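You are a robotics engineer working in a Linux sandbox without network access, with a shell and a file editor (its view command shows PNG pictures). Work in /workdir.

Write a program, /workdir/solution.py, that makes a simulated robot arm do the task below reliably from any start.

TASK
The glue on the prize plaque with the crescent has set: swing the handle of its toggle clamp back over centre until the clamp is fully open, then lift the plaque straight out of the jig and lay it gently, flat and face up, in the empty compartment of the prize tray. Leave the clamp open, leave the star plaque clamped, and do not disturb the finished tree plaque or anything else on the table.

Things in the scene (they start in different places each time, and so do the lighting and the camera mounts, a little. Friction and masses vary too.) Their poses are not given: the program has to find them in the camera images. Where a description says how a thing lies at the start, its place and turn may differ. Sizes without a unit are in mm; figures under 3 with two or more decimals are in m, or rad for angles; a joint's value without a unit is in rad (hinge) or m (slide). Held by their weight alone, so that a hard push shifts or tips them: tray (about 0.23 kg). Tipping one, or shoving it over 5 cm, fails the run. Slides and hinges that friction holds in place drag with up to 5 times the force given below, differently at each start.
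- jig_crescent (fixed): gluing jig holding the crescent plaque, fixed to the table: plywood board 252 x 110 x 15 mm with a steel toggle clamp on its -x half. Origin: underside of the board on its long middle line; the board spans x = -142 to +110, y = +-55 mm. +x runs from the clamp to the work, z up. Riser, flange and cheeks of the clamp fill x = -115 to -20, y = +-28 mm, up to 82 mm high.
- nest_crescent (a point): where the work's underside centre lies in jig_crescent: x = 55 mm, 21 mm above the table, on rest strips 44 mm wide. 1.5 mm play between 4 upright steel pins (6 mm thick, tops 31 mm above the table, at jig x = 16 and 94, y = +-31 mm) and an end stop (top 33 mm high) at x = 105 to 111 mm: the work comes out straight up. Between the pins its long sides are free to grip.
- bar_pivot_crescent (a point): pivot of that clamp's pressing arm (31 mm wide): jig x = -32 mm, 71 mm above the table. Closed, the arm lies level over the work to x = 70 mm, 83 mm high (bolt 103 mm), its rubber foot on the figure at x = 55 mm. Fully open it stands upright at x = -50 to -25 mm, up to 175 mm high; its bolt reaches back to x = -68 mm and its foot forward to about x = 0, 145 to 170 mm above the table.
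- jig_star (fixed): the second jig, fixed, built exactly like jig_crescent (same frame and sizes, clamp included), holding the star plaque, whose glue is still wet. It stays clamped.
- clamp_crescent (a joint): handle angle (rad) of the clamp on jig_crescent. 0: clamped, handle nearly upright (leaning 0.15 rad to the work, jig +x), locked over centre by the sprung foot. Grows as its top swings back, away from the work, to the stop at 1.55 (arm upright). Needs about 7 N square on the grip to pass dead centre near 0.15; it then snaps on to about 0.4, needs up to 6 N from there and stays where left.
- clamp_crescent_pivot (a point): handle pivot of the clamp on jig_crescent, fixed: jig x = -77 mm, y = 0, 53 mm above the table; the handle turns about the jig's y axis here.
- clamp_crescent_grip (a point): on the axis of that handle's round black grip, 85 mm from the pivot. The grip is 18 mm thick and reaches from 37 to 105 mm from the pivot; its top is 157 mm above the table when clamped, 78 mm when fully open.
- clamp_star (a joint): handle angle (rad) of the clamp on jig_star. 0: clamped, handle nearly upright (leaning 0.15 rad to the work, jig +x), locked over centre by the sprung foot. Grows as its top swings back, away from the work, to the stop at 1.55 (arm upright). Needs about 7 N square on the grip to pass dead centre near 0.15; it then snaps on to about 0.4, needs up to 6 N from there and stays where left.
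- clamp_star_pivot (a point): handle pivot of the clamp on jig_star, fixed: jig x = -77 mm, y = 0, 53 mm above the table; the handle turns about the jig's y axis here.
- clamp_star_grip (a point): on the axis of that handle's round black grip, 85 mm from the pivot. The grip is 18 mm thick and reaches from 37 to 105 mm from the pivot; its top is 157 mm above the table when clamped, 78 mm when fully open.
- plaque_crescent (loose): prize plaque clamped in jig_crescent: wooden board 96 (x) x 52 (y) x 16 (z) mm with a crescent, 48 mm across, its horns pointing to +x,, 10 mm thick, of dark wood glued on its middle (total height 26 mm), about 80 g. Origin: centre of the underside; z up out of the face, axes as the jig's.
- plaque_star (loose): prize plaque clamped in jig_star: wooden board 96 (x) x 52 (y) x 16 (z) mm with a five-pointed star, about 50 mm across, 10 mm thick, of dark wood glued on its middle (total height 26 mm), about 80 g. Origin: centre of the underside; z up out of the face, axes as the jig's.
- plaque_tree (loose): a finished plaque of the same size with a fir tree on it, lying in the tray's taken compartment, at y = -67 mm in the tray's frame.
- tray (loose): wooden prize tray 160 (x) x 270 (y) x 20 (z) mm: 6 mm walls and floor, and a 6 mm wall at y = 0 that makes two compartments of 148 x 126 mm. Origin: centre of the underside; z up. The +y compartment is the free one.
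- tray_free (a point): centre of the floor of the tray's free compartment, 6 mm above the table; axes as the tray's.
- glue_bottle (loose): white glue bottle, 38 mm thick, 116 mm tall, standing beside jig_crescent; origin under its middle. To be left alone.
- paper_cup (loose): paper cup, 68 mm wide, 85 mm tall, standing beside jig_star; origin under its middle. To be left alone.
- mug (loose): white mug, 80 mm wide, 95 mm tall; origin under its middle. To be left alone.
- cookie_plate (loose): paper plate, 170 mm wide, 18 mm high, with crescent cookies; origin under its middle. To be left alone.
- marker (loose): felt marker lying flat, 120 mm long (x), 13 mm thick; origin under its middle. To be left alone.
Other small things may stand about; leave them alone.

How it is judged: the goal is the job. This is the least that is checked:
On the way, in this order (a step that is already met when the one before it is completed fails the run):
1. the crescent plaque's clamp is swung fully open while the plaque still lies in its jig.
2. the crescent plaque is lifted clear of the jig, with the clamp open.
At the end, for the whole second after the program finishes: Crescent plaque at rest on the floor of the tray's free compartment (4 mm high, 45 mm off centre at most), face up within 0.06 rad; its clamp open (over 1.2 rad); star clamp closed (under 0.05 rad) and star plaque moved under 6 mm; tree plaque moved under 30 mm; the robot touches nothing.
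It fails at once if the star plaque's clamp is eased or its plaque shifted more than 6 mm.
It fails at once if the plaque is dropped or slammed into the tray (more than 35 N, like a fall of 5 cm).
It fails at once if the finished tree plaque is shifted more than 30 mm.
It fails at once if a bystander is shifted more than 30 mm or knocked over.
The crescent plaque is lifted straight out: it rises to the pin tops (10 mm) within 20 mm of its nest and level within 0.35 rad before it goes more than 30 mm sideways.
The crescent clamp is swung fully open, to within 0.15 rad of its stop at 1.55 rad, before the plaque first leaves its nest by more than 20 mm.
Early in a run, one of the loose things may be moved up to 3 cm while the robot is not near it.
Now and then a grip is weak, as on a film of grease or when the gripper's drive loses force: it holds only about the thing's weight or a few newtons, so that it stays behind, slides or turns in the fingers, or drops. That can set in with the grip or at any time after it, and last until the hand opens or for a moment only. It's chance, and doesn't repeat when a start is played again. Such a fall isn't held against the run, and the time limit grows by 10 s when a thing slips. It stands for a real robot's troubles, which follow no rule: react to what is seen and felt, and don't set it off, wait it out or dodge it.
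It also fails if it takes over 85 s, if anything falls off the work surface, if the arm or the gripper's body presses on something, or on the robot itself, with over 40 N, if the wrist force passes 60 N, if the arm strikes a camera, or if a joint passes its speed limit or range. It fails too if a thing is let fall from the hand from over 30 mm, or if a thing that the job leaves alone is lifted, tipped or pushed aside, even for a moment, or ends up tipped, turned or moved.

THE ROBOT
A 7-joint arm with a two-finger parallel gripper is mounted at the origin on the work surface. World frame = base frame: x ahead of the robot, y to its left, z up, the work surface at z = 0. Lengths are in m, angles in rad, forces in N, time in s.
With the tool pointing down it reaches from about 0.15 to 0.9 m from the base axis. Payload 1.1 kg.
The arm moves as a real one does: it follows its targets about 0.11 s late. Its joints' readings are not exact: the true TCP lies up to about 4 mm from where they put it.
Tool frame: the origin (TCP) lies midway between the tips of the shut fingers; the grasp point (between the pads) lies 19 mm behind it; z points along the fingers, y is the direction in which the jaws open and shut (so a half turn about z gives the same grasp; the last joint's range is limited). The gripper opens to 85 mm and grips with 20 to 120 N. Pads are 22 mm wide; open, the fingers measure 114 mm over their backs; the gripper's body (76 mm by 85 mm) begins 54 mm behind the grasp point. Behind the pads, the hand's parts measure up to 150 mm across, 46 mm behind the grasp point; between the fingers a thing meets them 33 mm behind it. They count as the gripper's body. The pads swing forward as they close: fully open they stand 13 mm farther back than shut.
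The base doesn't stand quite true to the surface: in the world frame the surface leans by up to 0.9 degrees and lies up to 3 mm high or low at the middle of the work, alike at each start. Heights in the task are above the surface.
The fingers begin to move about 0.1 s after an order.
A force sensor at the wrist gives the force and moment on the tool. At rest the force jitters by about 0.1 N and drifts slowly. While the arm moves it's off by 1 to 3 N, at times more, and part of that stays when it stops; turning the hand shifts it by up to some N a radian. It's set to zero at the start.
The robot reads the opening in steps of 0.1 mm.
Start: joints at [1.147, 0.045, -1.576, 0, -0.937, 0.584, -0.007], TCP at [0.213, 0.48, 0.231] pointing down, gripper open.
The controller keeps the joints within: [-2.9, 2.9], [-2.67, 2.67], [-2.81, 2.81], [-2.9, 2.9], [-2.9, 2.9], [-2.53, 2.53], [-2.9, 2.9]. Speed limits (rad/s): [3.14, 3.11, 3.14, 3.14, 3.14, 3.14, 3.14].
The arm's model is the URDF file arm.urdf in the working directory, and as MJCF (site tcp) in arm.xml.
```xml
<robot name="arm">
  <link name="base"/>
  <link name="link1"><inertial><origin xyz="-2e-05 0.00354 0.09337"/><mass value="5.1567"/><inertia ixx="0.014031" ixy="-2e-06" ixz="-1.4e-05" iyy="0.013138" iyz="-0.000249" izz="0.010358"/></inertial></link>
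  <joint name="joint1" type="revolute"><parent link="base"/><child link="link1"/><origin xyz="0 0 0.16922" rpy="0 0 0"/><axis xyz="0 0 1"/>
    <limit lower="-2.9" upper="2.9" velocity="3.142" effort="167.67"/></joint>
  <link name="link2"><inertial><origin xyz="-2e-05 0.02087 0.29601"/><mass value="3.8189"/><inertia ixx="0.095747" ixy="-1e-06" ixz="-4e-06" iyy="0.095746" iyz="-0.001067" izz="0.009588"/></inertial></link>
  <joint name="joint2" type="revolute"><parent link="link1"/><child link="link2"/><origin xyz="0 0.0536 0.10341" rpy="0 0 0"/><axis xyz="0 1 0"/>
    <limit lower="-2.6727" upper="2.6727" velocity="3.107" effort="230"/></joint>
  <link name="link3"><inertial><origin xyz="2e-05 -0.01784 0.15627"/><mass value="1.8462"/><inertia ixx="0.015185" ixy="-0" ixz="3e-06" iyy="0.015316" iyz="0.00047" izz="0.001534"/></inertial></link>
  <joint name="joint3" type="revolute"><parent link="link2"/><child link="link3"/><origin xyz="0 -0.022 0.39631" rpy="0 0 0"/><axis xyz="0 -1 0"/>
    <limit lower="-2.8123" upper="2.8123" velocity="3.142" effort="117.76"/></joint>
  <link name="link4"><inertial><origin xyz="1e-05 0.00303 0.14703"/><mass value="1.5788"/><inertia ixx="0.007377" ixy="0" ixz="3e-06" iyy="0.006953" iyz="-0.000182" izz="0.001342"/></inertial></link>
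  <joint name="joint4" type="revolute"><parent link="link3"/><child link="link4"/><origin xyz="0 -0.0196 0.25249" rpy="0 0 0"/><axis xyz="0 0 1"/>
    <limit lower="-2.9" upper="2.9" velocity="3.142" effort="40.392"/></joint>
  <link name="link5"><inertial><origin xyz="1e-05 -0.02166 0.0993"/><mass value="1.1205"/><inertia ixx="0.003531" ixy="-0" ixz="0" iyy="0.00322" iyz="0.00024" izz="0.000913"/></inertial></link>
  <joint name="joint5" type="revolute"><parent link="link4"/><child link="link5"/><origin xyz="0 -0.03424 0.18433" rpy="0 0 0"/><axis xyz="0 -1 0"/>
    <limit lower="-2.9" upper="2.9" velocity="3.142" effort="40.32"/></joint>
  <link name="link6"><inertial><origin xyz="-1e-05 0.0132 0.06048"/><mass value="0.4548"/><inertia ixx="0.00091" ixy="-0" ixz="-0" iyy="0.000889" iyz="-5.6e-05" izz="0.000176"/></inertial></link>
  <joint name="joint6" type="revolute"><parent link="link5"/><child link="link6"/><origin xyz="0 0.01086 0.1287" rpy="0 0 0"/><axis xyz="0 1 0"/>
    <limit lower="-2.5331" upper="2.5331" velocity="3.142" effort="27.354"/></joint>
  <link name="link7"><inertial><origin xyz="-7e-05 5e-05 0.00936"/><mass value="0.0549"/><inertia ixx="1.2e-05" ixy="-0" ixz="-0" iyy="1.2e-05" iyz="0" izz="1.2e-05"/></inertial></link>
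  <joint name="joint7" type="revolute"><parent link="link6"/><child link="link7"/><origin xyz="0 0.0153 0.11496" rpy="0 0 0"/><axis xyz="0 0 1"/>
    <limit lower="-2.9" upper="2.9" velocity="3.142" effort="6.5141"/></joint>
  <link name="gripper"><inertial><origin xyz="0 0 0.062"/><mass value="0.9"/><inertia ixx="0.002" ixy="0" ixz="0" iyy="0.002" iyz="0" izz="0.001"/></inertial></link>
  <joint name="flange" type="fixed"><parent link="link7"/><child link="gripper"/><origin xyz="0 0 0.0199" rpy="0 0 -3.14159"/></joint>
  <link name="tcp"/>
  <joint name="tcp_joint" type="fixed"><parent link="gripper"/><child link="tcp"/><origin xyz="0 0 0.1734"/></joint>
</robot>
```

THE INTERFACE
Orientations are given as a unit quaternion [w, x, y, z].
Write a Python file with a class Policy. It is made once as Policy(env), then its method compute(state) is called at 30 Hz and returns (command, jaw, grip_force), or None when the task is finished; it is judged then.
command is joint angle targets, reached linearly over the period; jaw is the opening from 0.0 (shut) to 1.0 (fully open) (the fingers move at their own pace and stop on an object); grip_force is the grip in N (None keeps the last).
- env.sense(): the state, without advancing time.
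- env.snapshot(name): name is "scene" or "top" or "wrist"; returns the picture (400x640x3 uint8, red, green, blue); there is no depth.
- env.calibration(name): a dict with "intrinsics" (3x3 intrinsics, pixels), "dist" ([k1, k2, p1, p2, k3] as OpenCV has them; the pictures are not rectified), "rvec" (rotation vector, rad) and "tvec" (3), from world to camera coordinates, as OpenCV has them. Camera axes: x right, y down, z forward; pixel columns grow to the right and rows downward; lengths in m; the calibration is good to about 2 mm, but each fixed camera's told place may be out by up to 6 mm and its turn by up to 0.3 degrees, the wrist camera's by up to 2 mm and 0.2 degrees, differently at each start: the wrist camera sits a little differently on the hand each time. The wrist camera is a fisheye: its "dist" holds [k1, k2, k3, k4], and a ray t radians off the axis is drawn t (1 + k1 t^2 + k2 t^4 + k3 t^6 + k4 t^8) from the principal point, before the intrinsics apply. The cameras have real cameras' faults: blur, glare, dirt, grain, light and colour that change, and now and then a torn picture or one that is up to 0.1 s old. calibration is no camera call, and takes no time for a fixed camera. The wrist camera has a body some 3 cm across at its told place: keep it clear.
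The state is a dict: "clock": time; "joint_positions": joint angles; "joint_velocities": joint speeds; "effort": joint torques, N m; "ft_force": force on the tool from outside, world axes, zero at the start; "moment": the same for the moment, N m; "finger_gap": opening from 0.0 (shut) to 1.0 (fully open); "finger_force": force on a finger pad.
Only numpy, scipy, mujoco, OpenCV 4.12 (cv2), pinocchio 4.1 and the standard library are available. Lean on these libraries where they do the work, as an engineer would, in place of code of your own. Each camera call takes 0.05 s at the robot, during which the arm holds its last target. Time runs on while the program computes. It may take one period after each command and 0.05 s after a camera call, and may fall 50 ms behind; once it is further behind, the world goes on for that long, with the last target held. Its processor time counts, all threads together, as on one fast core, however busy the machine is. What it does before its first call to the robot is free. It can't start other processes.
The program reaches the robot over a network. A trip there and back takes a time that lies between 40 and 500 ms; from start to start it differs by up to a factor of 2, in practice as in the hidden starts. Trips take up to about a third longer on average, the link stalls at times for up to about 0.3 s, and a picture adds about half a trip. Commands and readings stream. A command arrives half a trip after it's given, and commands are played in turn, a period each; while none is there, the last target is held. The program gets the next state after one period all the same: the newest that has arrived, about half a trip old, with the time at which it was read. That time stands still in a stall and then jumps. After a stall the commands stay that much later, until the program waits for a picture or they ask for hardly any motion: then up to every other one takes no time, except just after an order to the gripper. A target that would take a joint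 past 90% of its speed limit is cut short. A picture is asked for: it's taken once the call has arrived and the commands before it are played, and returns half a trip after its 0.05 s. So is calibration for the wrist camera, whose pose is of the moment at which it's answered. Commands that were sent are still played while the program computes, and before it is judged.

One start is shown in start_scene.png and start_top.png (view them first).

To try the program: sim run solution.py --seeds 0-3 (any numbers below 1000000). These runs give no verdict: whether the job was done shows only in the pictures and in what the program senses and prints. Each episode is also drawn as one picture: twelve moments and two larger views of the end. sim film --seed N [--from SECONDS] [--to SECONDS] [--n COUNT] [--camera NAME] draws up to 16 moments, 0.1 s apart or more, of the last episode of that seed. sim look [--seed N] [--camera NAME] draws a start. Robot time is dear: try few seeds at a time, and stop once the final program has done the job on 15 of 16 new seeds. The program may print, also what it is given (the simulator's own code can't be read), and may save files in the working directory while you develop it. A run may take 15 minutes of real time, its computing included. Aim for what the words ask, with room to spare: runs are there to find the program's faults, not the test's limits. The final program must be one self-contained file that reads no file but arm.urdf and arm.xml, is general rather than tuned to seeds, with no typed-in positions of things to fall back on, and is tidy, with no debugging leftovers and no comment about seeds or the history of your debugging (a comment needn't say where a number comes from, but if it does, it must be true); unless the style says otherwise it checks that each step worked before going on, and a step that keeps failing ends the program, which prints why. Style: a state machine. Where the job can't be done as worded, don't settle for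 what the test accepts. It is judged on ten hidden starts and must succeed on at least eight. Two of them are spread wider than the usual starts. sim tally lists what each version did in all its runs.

View /workdir/start_scene.png

View /workdir/start_top.png

```bash
cd /workdir; ls -la; cat arm.xml; sim --help; sim run --help; sim film --help; sim look --help; nproc; python -V
```

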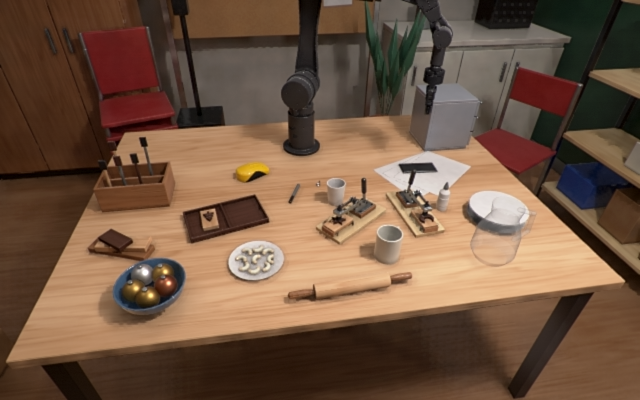

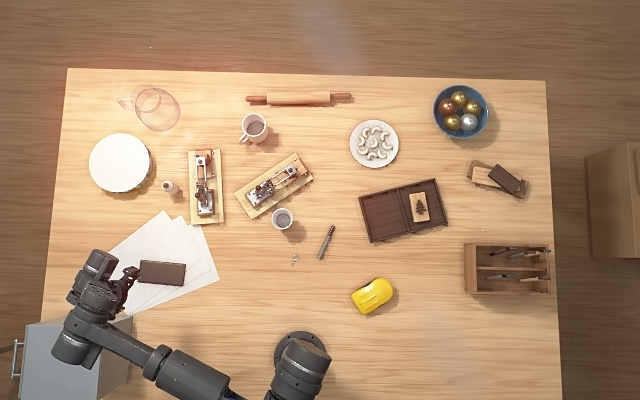

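```text
total 596
drwxr-xr-x  3 agent agent   4096 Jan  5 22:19 .
drwxr-xr-x 23 root  root    4096 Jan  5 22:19 ..
-rw-r--r--  1 agent agent   3468 Jan  1  1970 arm.urdf
-rw-r--r--  1 agent agent   2405 Jan  1  1970 arm.xml
drwxr-xr-x  2 agent agent   4096 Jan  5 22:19 pics
-rw-r--r--  1 agent agent 295990 Jan  1  1970 start_scene.png
-rw-r--r--  1 agent agent 287577 Jan  1  1970 start_top.png
<mujoco model="arm">
  <compiler angle="radian" eulerseq="XYZ"/>
  <worldbody>
    <body name="link1" pos="0 0 0.16922" euler="0 0 0">
      <joint name="joint1" axis="0 0 1" range="-2.9 2.9" armature="4.3"/>
      <inertial pos="-2e-05 0.00354 0.09337" mass="5.1567" fullinertia="0.014031 0.013138 0.010358 -2e-06 -1.4e-05 -0.000249"/>
      <body name="link2" pos="0 0.0536 0.10341" euler="0 0 0">
        <joint name="joint2" axis="0 1 0" range="-2.6727 2.6727" armature="7.18"/>
        <inertial pos="-2e-05 0.02087 0.29601" mass="3.8189" fullinertia="0.095747 0.095746 0.009588 -1e-06 -4e-06 -0.001067"/>
        <body name="link3" pos="0 -0.022 0.39631" euler="0 0 0">
          <joint name="joint3" axis="0 -1 0" range="-2.8123 2.8123" armature="2.51"/>
          <inertial pos="2e-05 -0.01784 0.15627" mass="1.8462" fullinertia="0.015185 0.015316 0.001534 -0 3e-06 0.00047"/>
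          <body name="link4" pos="0 -0.0196 0.25249" euler="0 0 0">
            <joint name="joint4" axis="0 0 1" range="-2.9 2.9" armature="0.595"/>
            <inertial pos="1e-05 0.00303 0.14703" mass="1.5788" fullinertia="0.007377 0.006953 0.001342 0 3e-06 -0.000182"/>
            <body name="link5" pos="0 -0.03424 0.18433" euler="0 0 0">
              <joint name="joint5" axis="0 -1 0" range="-2.9 2.9" armature="0.262"/>
              <inertial pos="1e-05 -0.02166 0.0993" mass="1.1205" fullinertia="0.003531 0.00322 0.000913 -0 0 0.00024"/>
              <body name="link6" pos="0 0.01086 0.1287" euler="0 0 0">
                <joint name="joint6" axis="0 1 0" range="-2.5331 2.5331" armature="0.147"/>
                <inertial pos="-1e-05 0.0132 0.06048" mass="0.4548" fullinertia="0.00091 0.000889 0.000176 -0 -0 -5.6e-05"/>
                <body name="link7" pos="0 0.0153 0.11496" euler="0 0 0">
                  <joint name="joint7" axis="0 0 1" range="-2.9 2.9" armature="0.0121"/>
                  <inertial pos="-7e-05 5e-05 0.00936" mass="0.0549" fullinertia="1.2e-05 1.2e-05 1.2e-05 -0 -0 0"/>
                  <body name="gripper" pos="0 0 0.0199" euler="0 0 -3.14159">
                    <inertial pos="0 0 0.062" mass="0.9" diaginertia="0.002 0.002 0.001"/>
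                    <site name="tcp" pos="0 0 0.1734"/>
                  </body>
                </body>
              </body>
            </body>
          </body>
        </body>
      </body>
    </body>
  </worldbody>
</mujoco>usage: sim [-h] {run,look,film,tally} ...

positional arguments:
  {run,look,film,tally}

options:
  -h, --help            show this help message and exit
usage: sim run [-h] [--seeds SEEDS] [--film] program

positional arguments:
  program

options:
  -h, --help     show this help message and exit
  --seeds SEEDS
  --film
usage: sim film [-h] [--seed SEED] [--from START] [--to STOP] [--n N]
                [--camera CAMERA]

options:
  -h, --help       show this help message and exit
  --seed SEED
  --from START
  --to STOP
  --n N
  --camera CAMERA
usage: sim look [-h] [--seed SEED] [--camera CAMERA]

options:
  -h, --help       show this help message and exit
  --seed SEED
  --camera CAMERA
4
Python 3.13.15
```

```bash
cd /workdir; for s in 1 2 3 4 5 6 7 8; do sim look --seed $s --camera top; done; sim look --seed 1 --camera wrist; sim look --seed 1; ls pics; sim tally; pip list 2>/dev/null
```

```text
picture: /workdir/pics/look_1.png
picture: /workdir/pics/look_2.png
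picture: /workdir/pics/look_3.png
picture: /workdir/pics/look_4.png
picture: /workdir/pics/look_5.png
picture: /workdir/pics/look_6.png
picture: /workdir/pics/look_7.png
picture: /workdir/pics/look_8.png
picture: /workdir/pics/look_9.png
picture: /workdir/pics/look_10.png
look_1.png
look_10.png
look_2.png
look_3.png
look_4.png
look_5.png
look_6.png
look_7.png
look_8.png
look_9.png
no runs yet
```

```bash
cd /workdir; python -c "
import cv2,numpy as np
I=[cv2.imread(f'pics/look_{i}.png') for i in range(1,11)]
print([i.shape for i in I])
cv2.imwrite('m.png',np.vstack([np.hstack(I[i:i+3]) for i in (0,3,6)]))"
```

View /workdir/m.png

```text
[(400, 640, 3), (400, 640, 3), (400, 640, 3), (400, 640, 3), (400, 640, 3), (400, 640, 3), (400, 640, 3), (400, 640, 3), (400, 640, 3), (400, 640, 3)]
```

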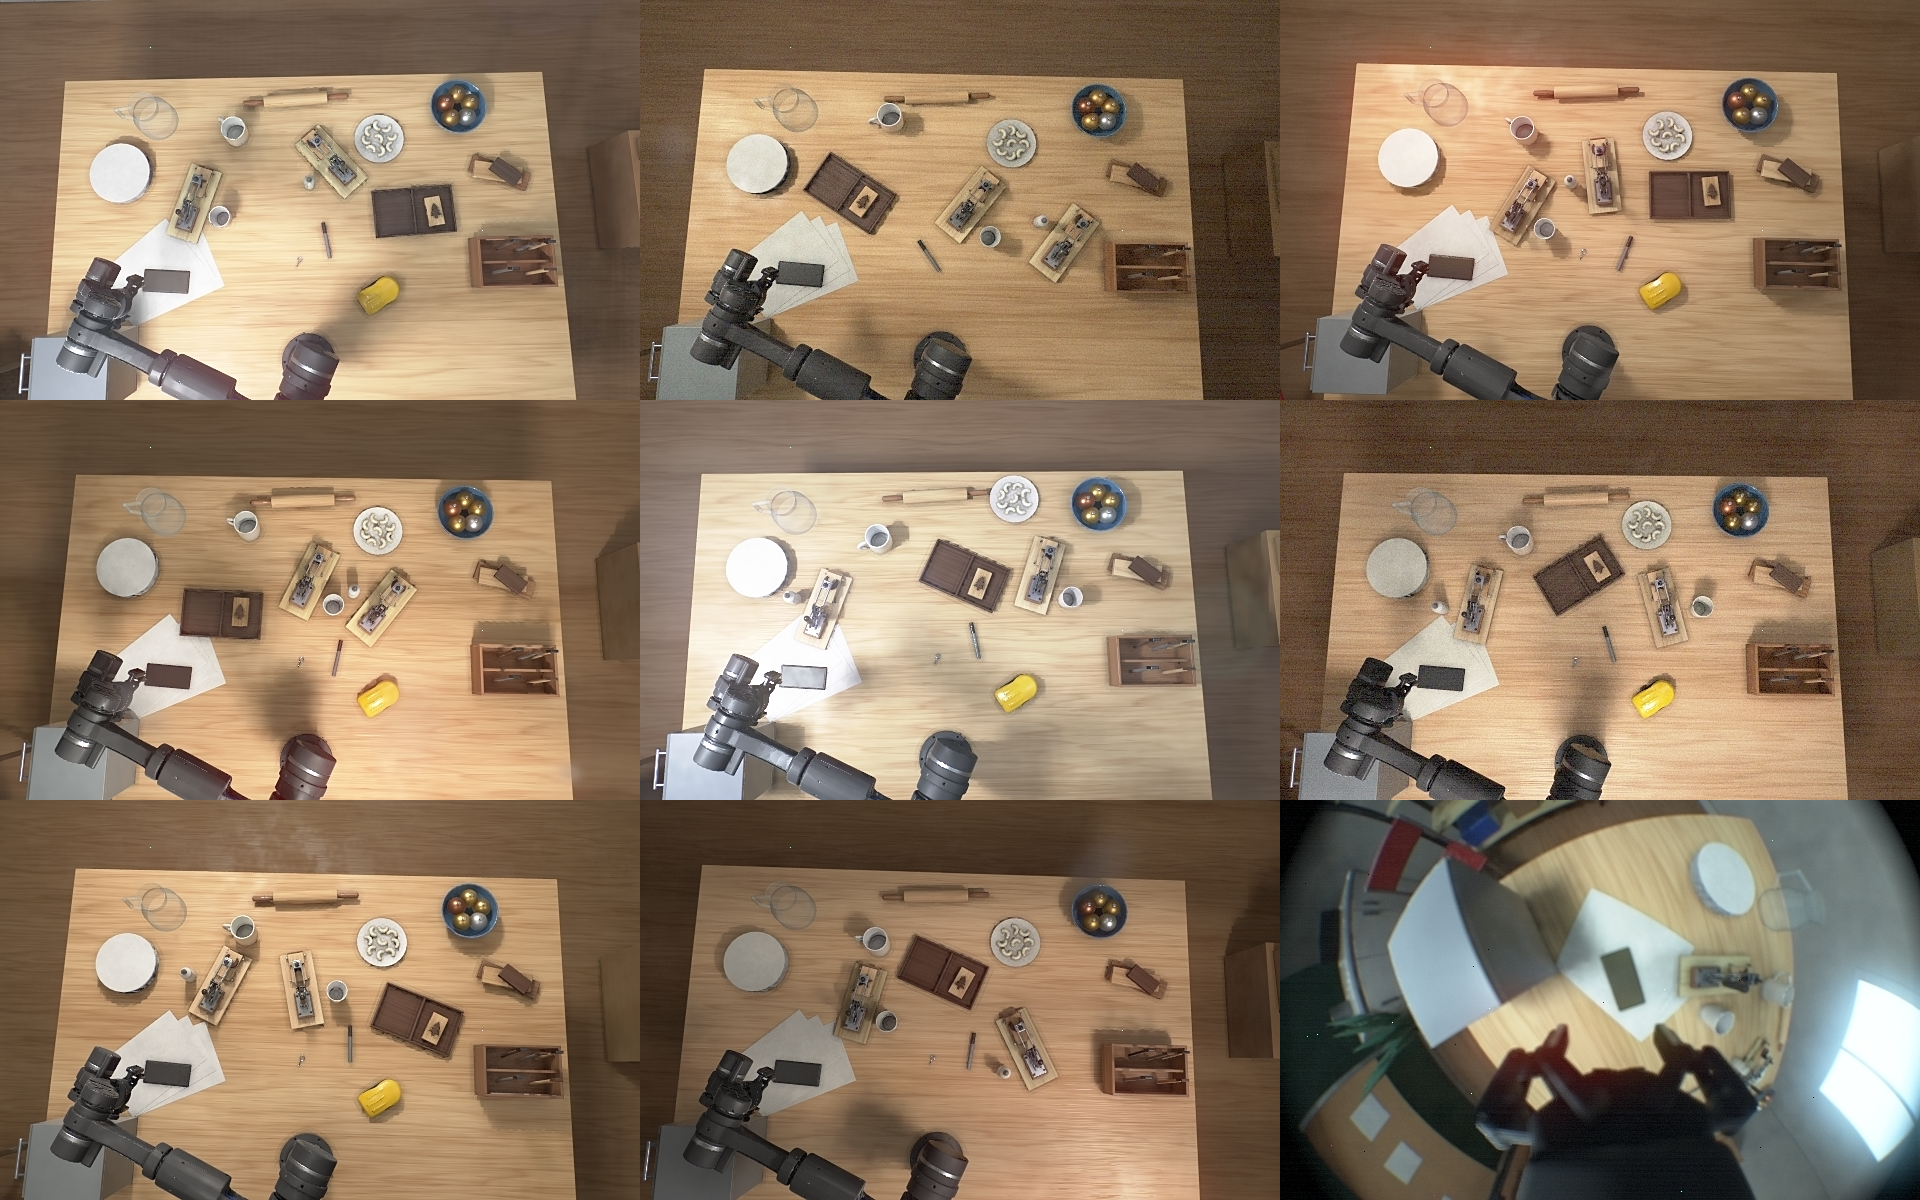

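```bash
cd /workdir; mkdir -p d; cat > probe.py <<'E'
import numpy as np, pickle, time, os
class Policy:
    def __init__(s, env): s.env=env; s.n=0
    def compute(s, st):
        e=s.env
        print(st)
        D={}
        for n in ('top','scene','wrist'):
            t=e.sense()['clock']; im=e.snapshot(n); t1=e.sense()['clock']; c=e.calibration(n); print(n,t,t1,e.sense()['clock'],c)
            D[n]=(im,c)
        D['q']=e.sense()['joint_positions']
        pickle.dump(D,open('d/p_%d.pkl'%time.time_ns(),'wb'))
        return None
E
time sim run probe.py --seeds 1; ls d pics
```

```text
seed 1: ran (1.82 s)
  peaks (forces smoothed over 0.04 s; joint_speed as a share of its limit): {'wrist_N': 0.03, 'joint_speed': 0.0}
  printed:
    {'clock': 0.0, 'joint_positions': array([ 1.14649816e+00,  4.52085546e-02, -1.57653963e+00,  7.10301987e-05,
           -9.36928686e-01,  5.84399826e-01, -7.50220790e-03]), 'joint_velocities': array([-8.03551372e-04, -3.80054083e-05,  6.53504942e-04,  6.96507276e-04,
            1.02878919e-03,  9.02256426e-04,  3.28485261e-04]), 'effort': array([ 1.09776454e-01, -2.97963011e+01,  2.13612723e+01, -6.58868889e-01,
            1.50659693e+00,  2.25947457e-02,  7.84413825e-03]), 'ft_force': array([0., 0., 0.]), 'moment': array([ 0.00317492, -0.00726408,  0.00214915]), 'finger_force': 0.0, 'finger_gap': 0.9999765807962527}
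    top 0.0 0.125 0.125 {'intrinsics': array([[494.19,   0.  , 316.42],
           [  0.  , 494.19, 177.2 ],
           [  0.  ,   0.  ,   1.  ]]), 'dist': array([0., 0., 0., 0., 0.]), 'rvec': array([ 2.10373018, -2.14818869,  0.18198982]), 'tvec': array([-0.01710213,  0.58020579,  1.5850504 ])}
    scene 0.125 0.275 0.275 {'intrinsics': array([[388.57,   0.  , 314.81],
           [  0.  , 388.52, 204.15],
           [  0.  ,   0.  ,   1.  ]]), 'dist': array([-0.04981,  0.05189, -0.00034,  0.00079, -0.01515]), 'rvec': array([ 1.77882486,  1.49308479, -0.73222349]), 'tvec': array([-0.07923989, -0.26535388,  1.7851724 ])}
    wrist 0.275 0.425 0.4917 {'intrinsics': array([[152.5 ,   0.  , 320.5 ],
           [  0.  , 152.2 , 197.15],
           [  0.  ,   0.  ,   1.  ]]), 'dist': array([ 0.1013, -0.0175,  0.    ,  0.    ]), 'rvec': array([-2.78630927,  0.58797715,  0.08943173]), 'tvec': array([0.01043044, 0.46356186, 0.5338102 ])}
1 run
d:
p_1799187878830625428.pkl

pics:
look_1.png
look_10.png
look_2.png
look_3.png
look_4.png
look_5.png
look_6.png
look_7.png
look_8.png
look_9.png

real	0m2.988s
user	0m0.026s
sys	0m0.000s
```

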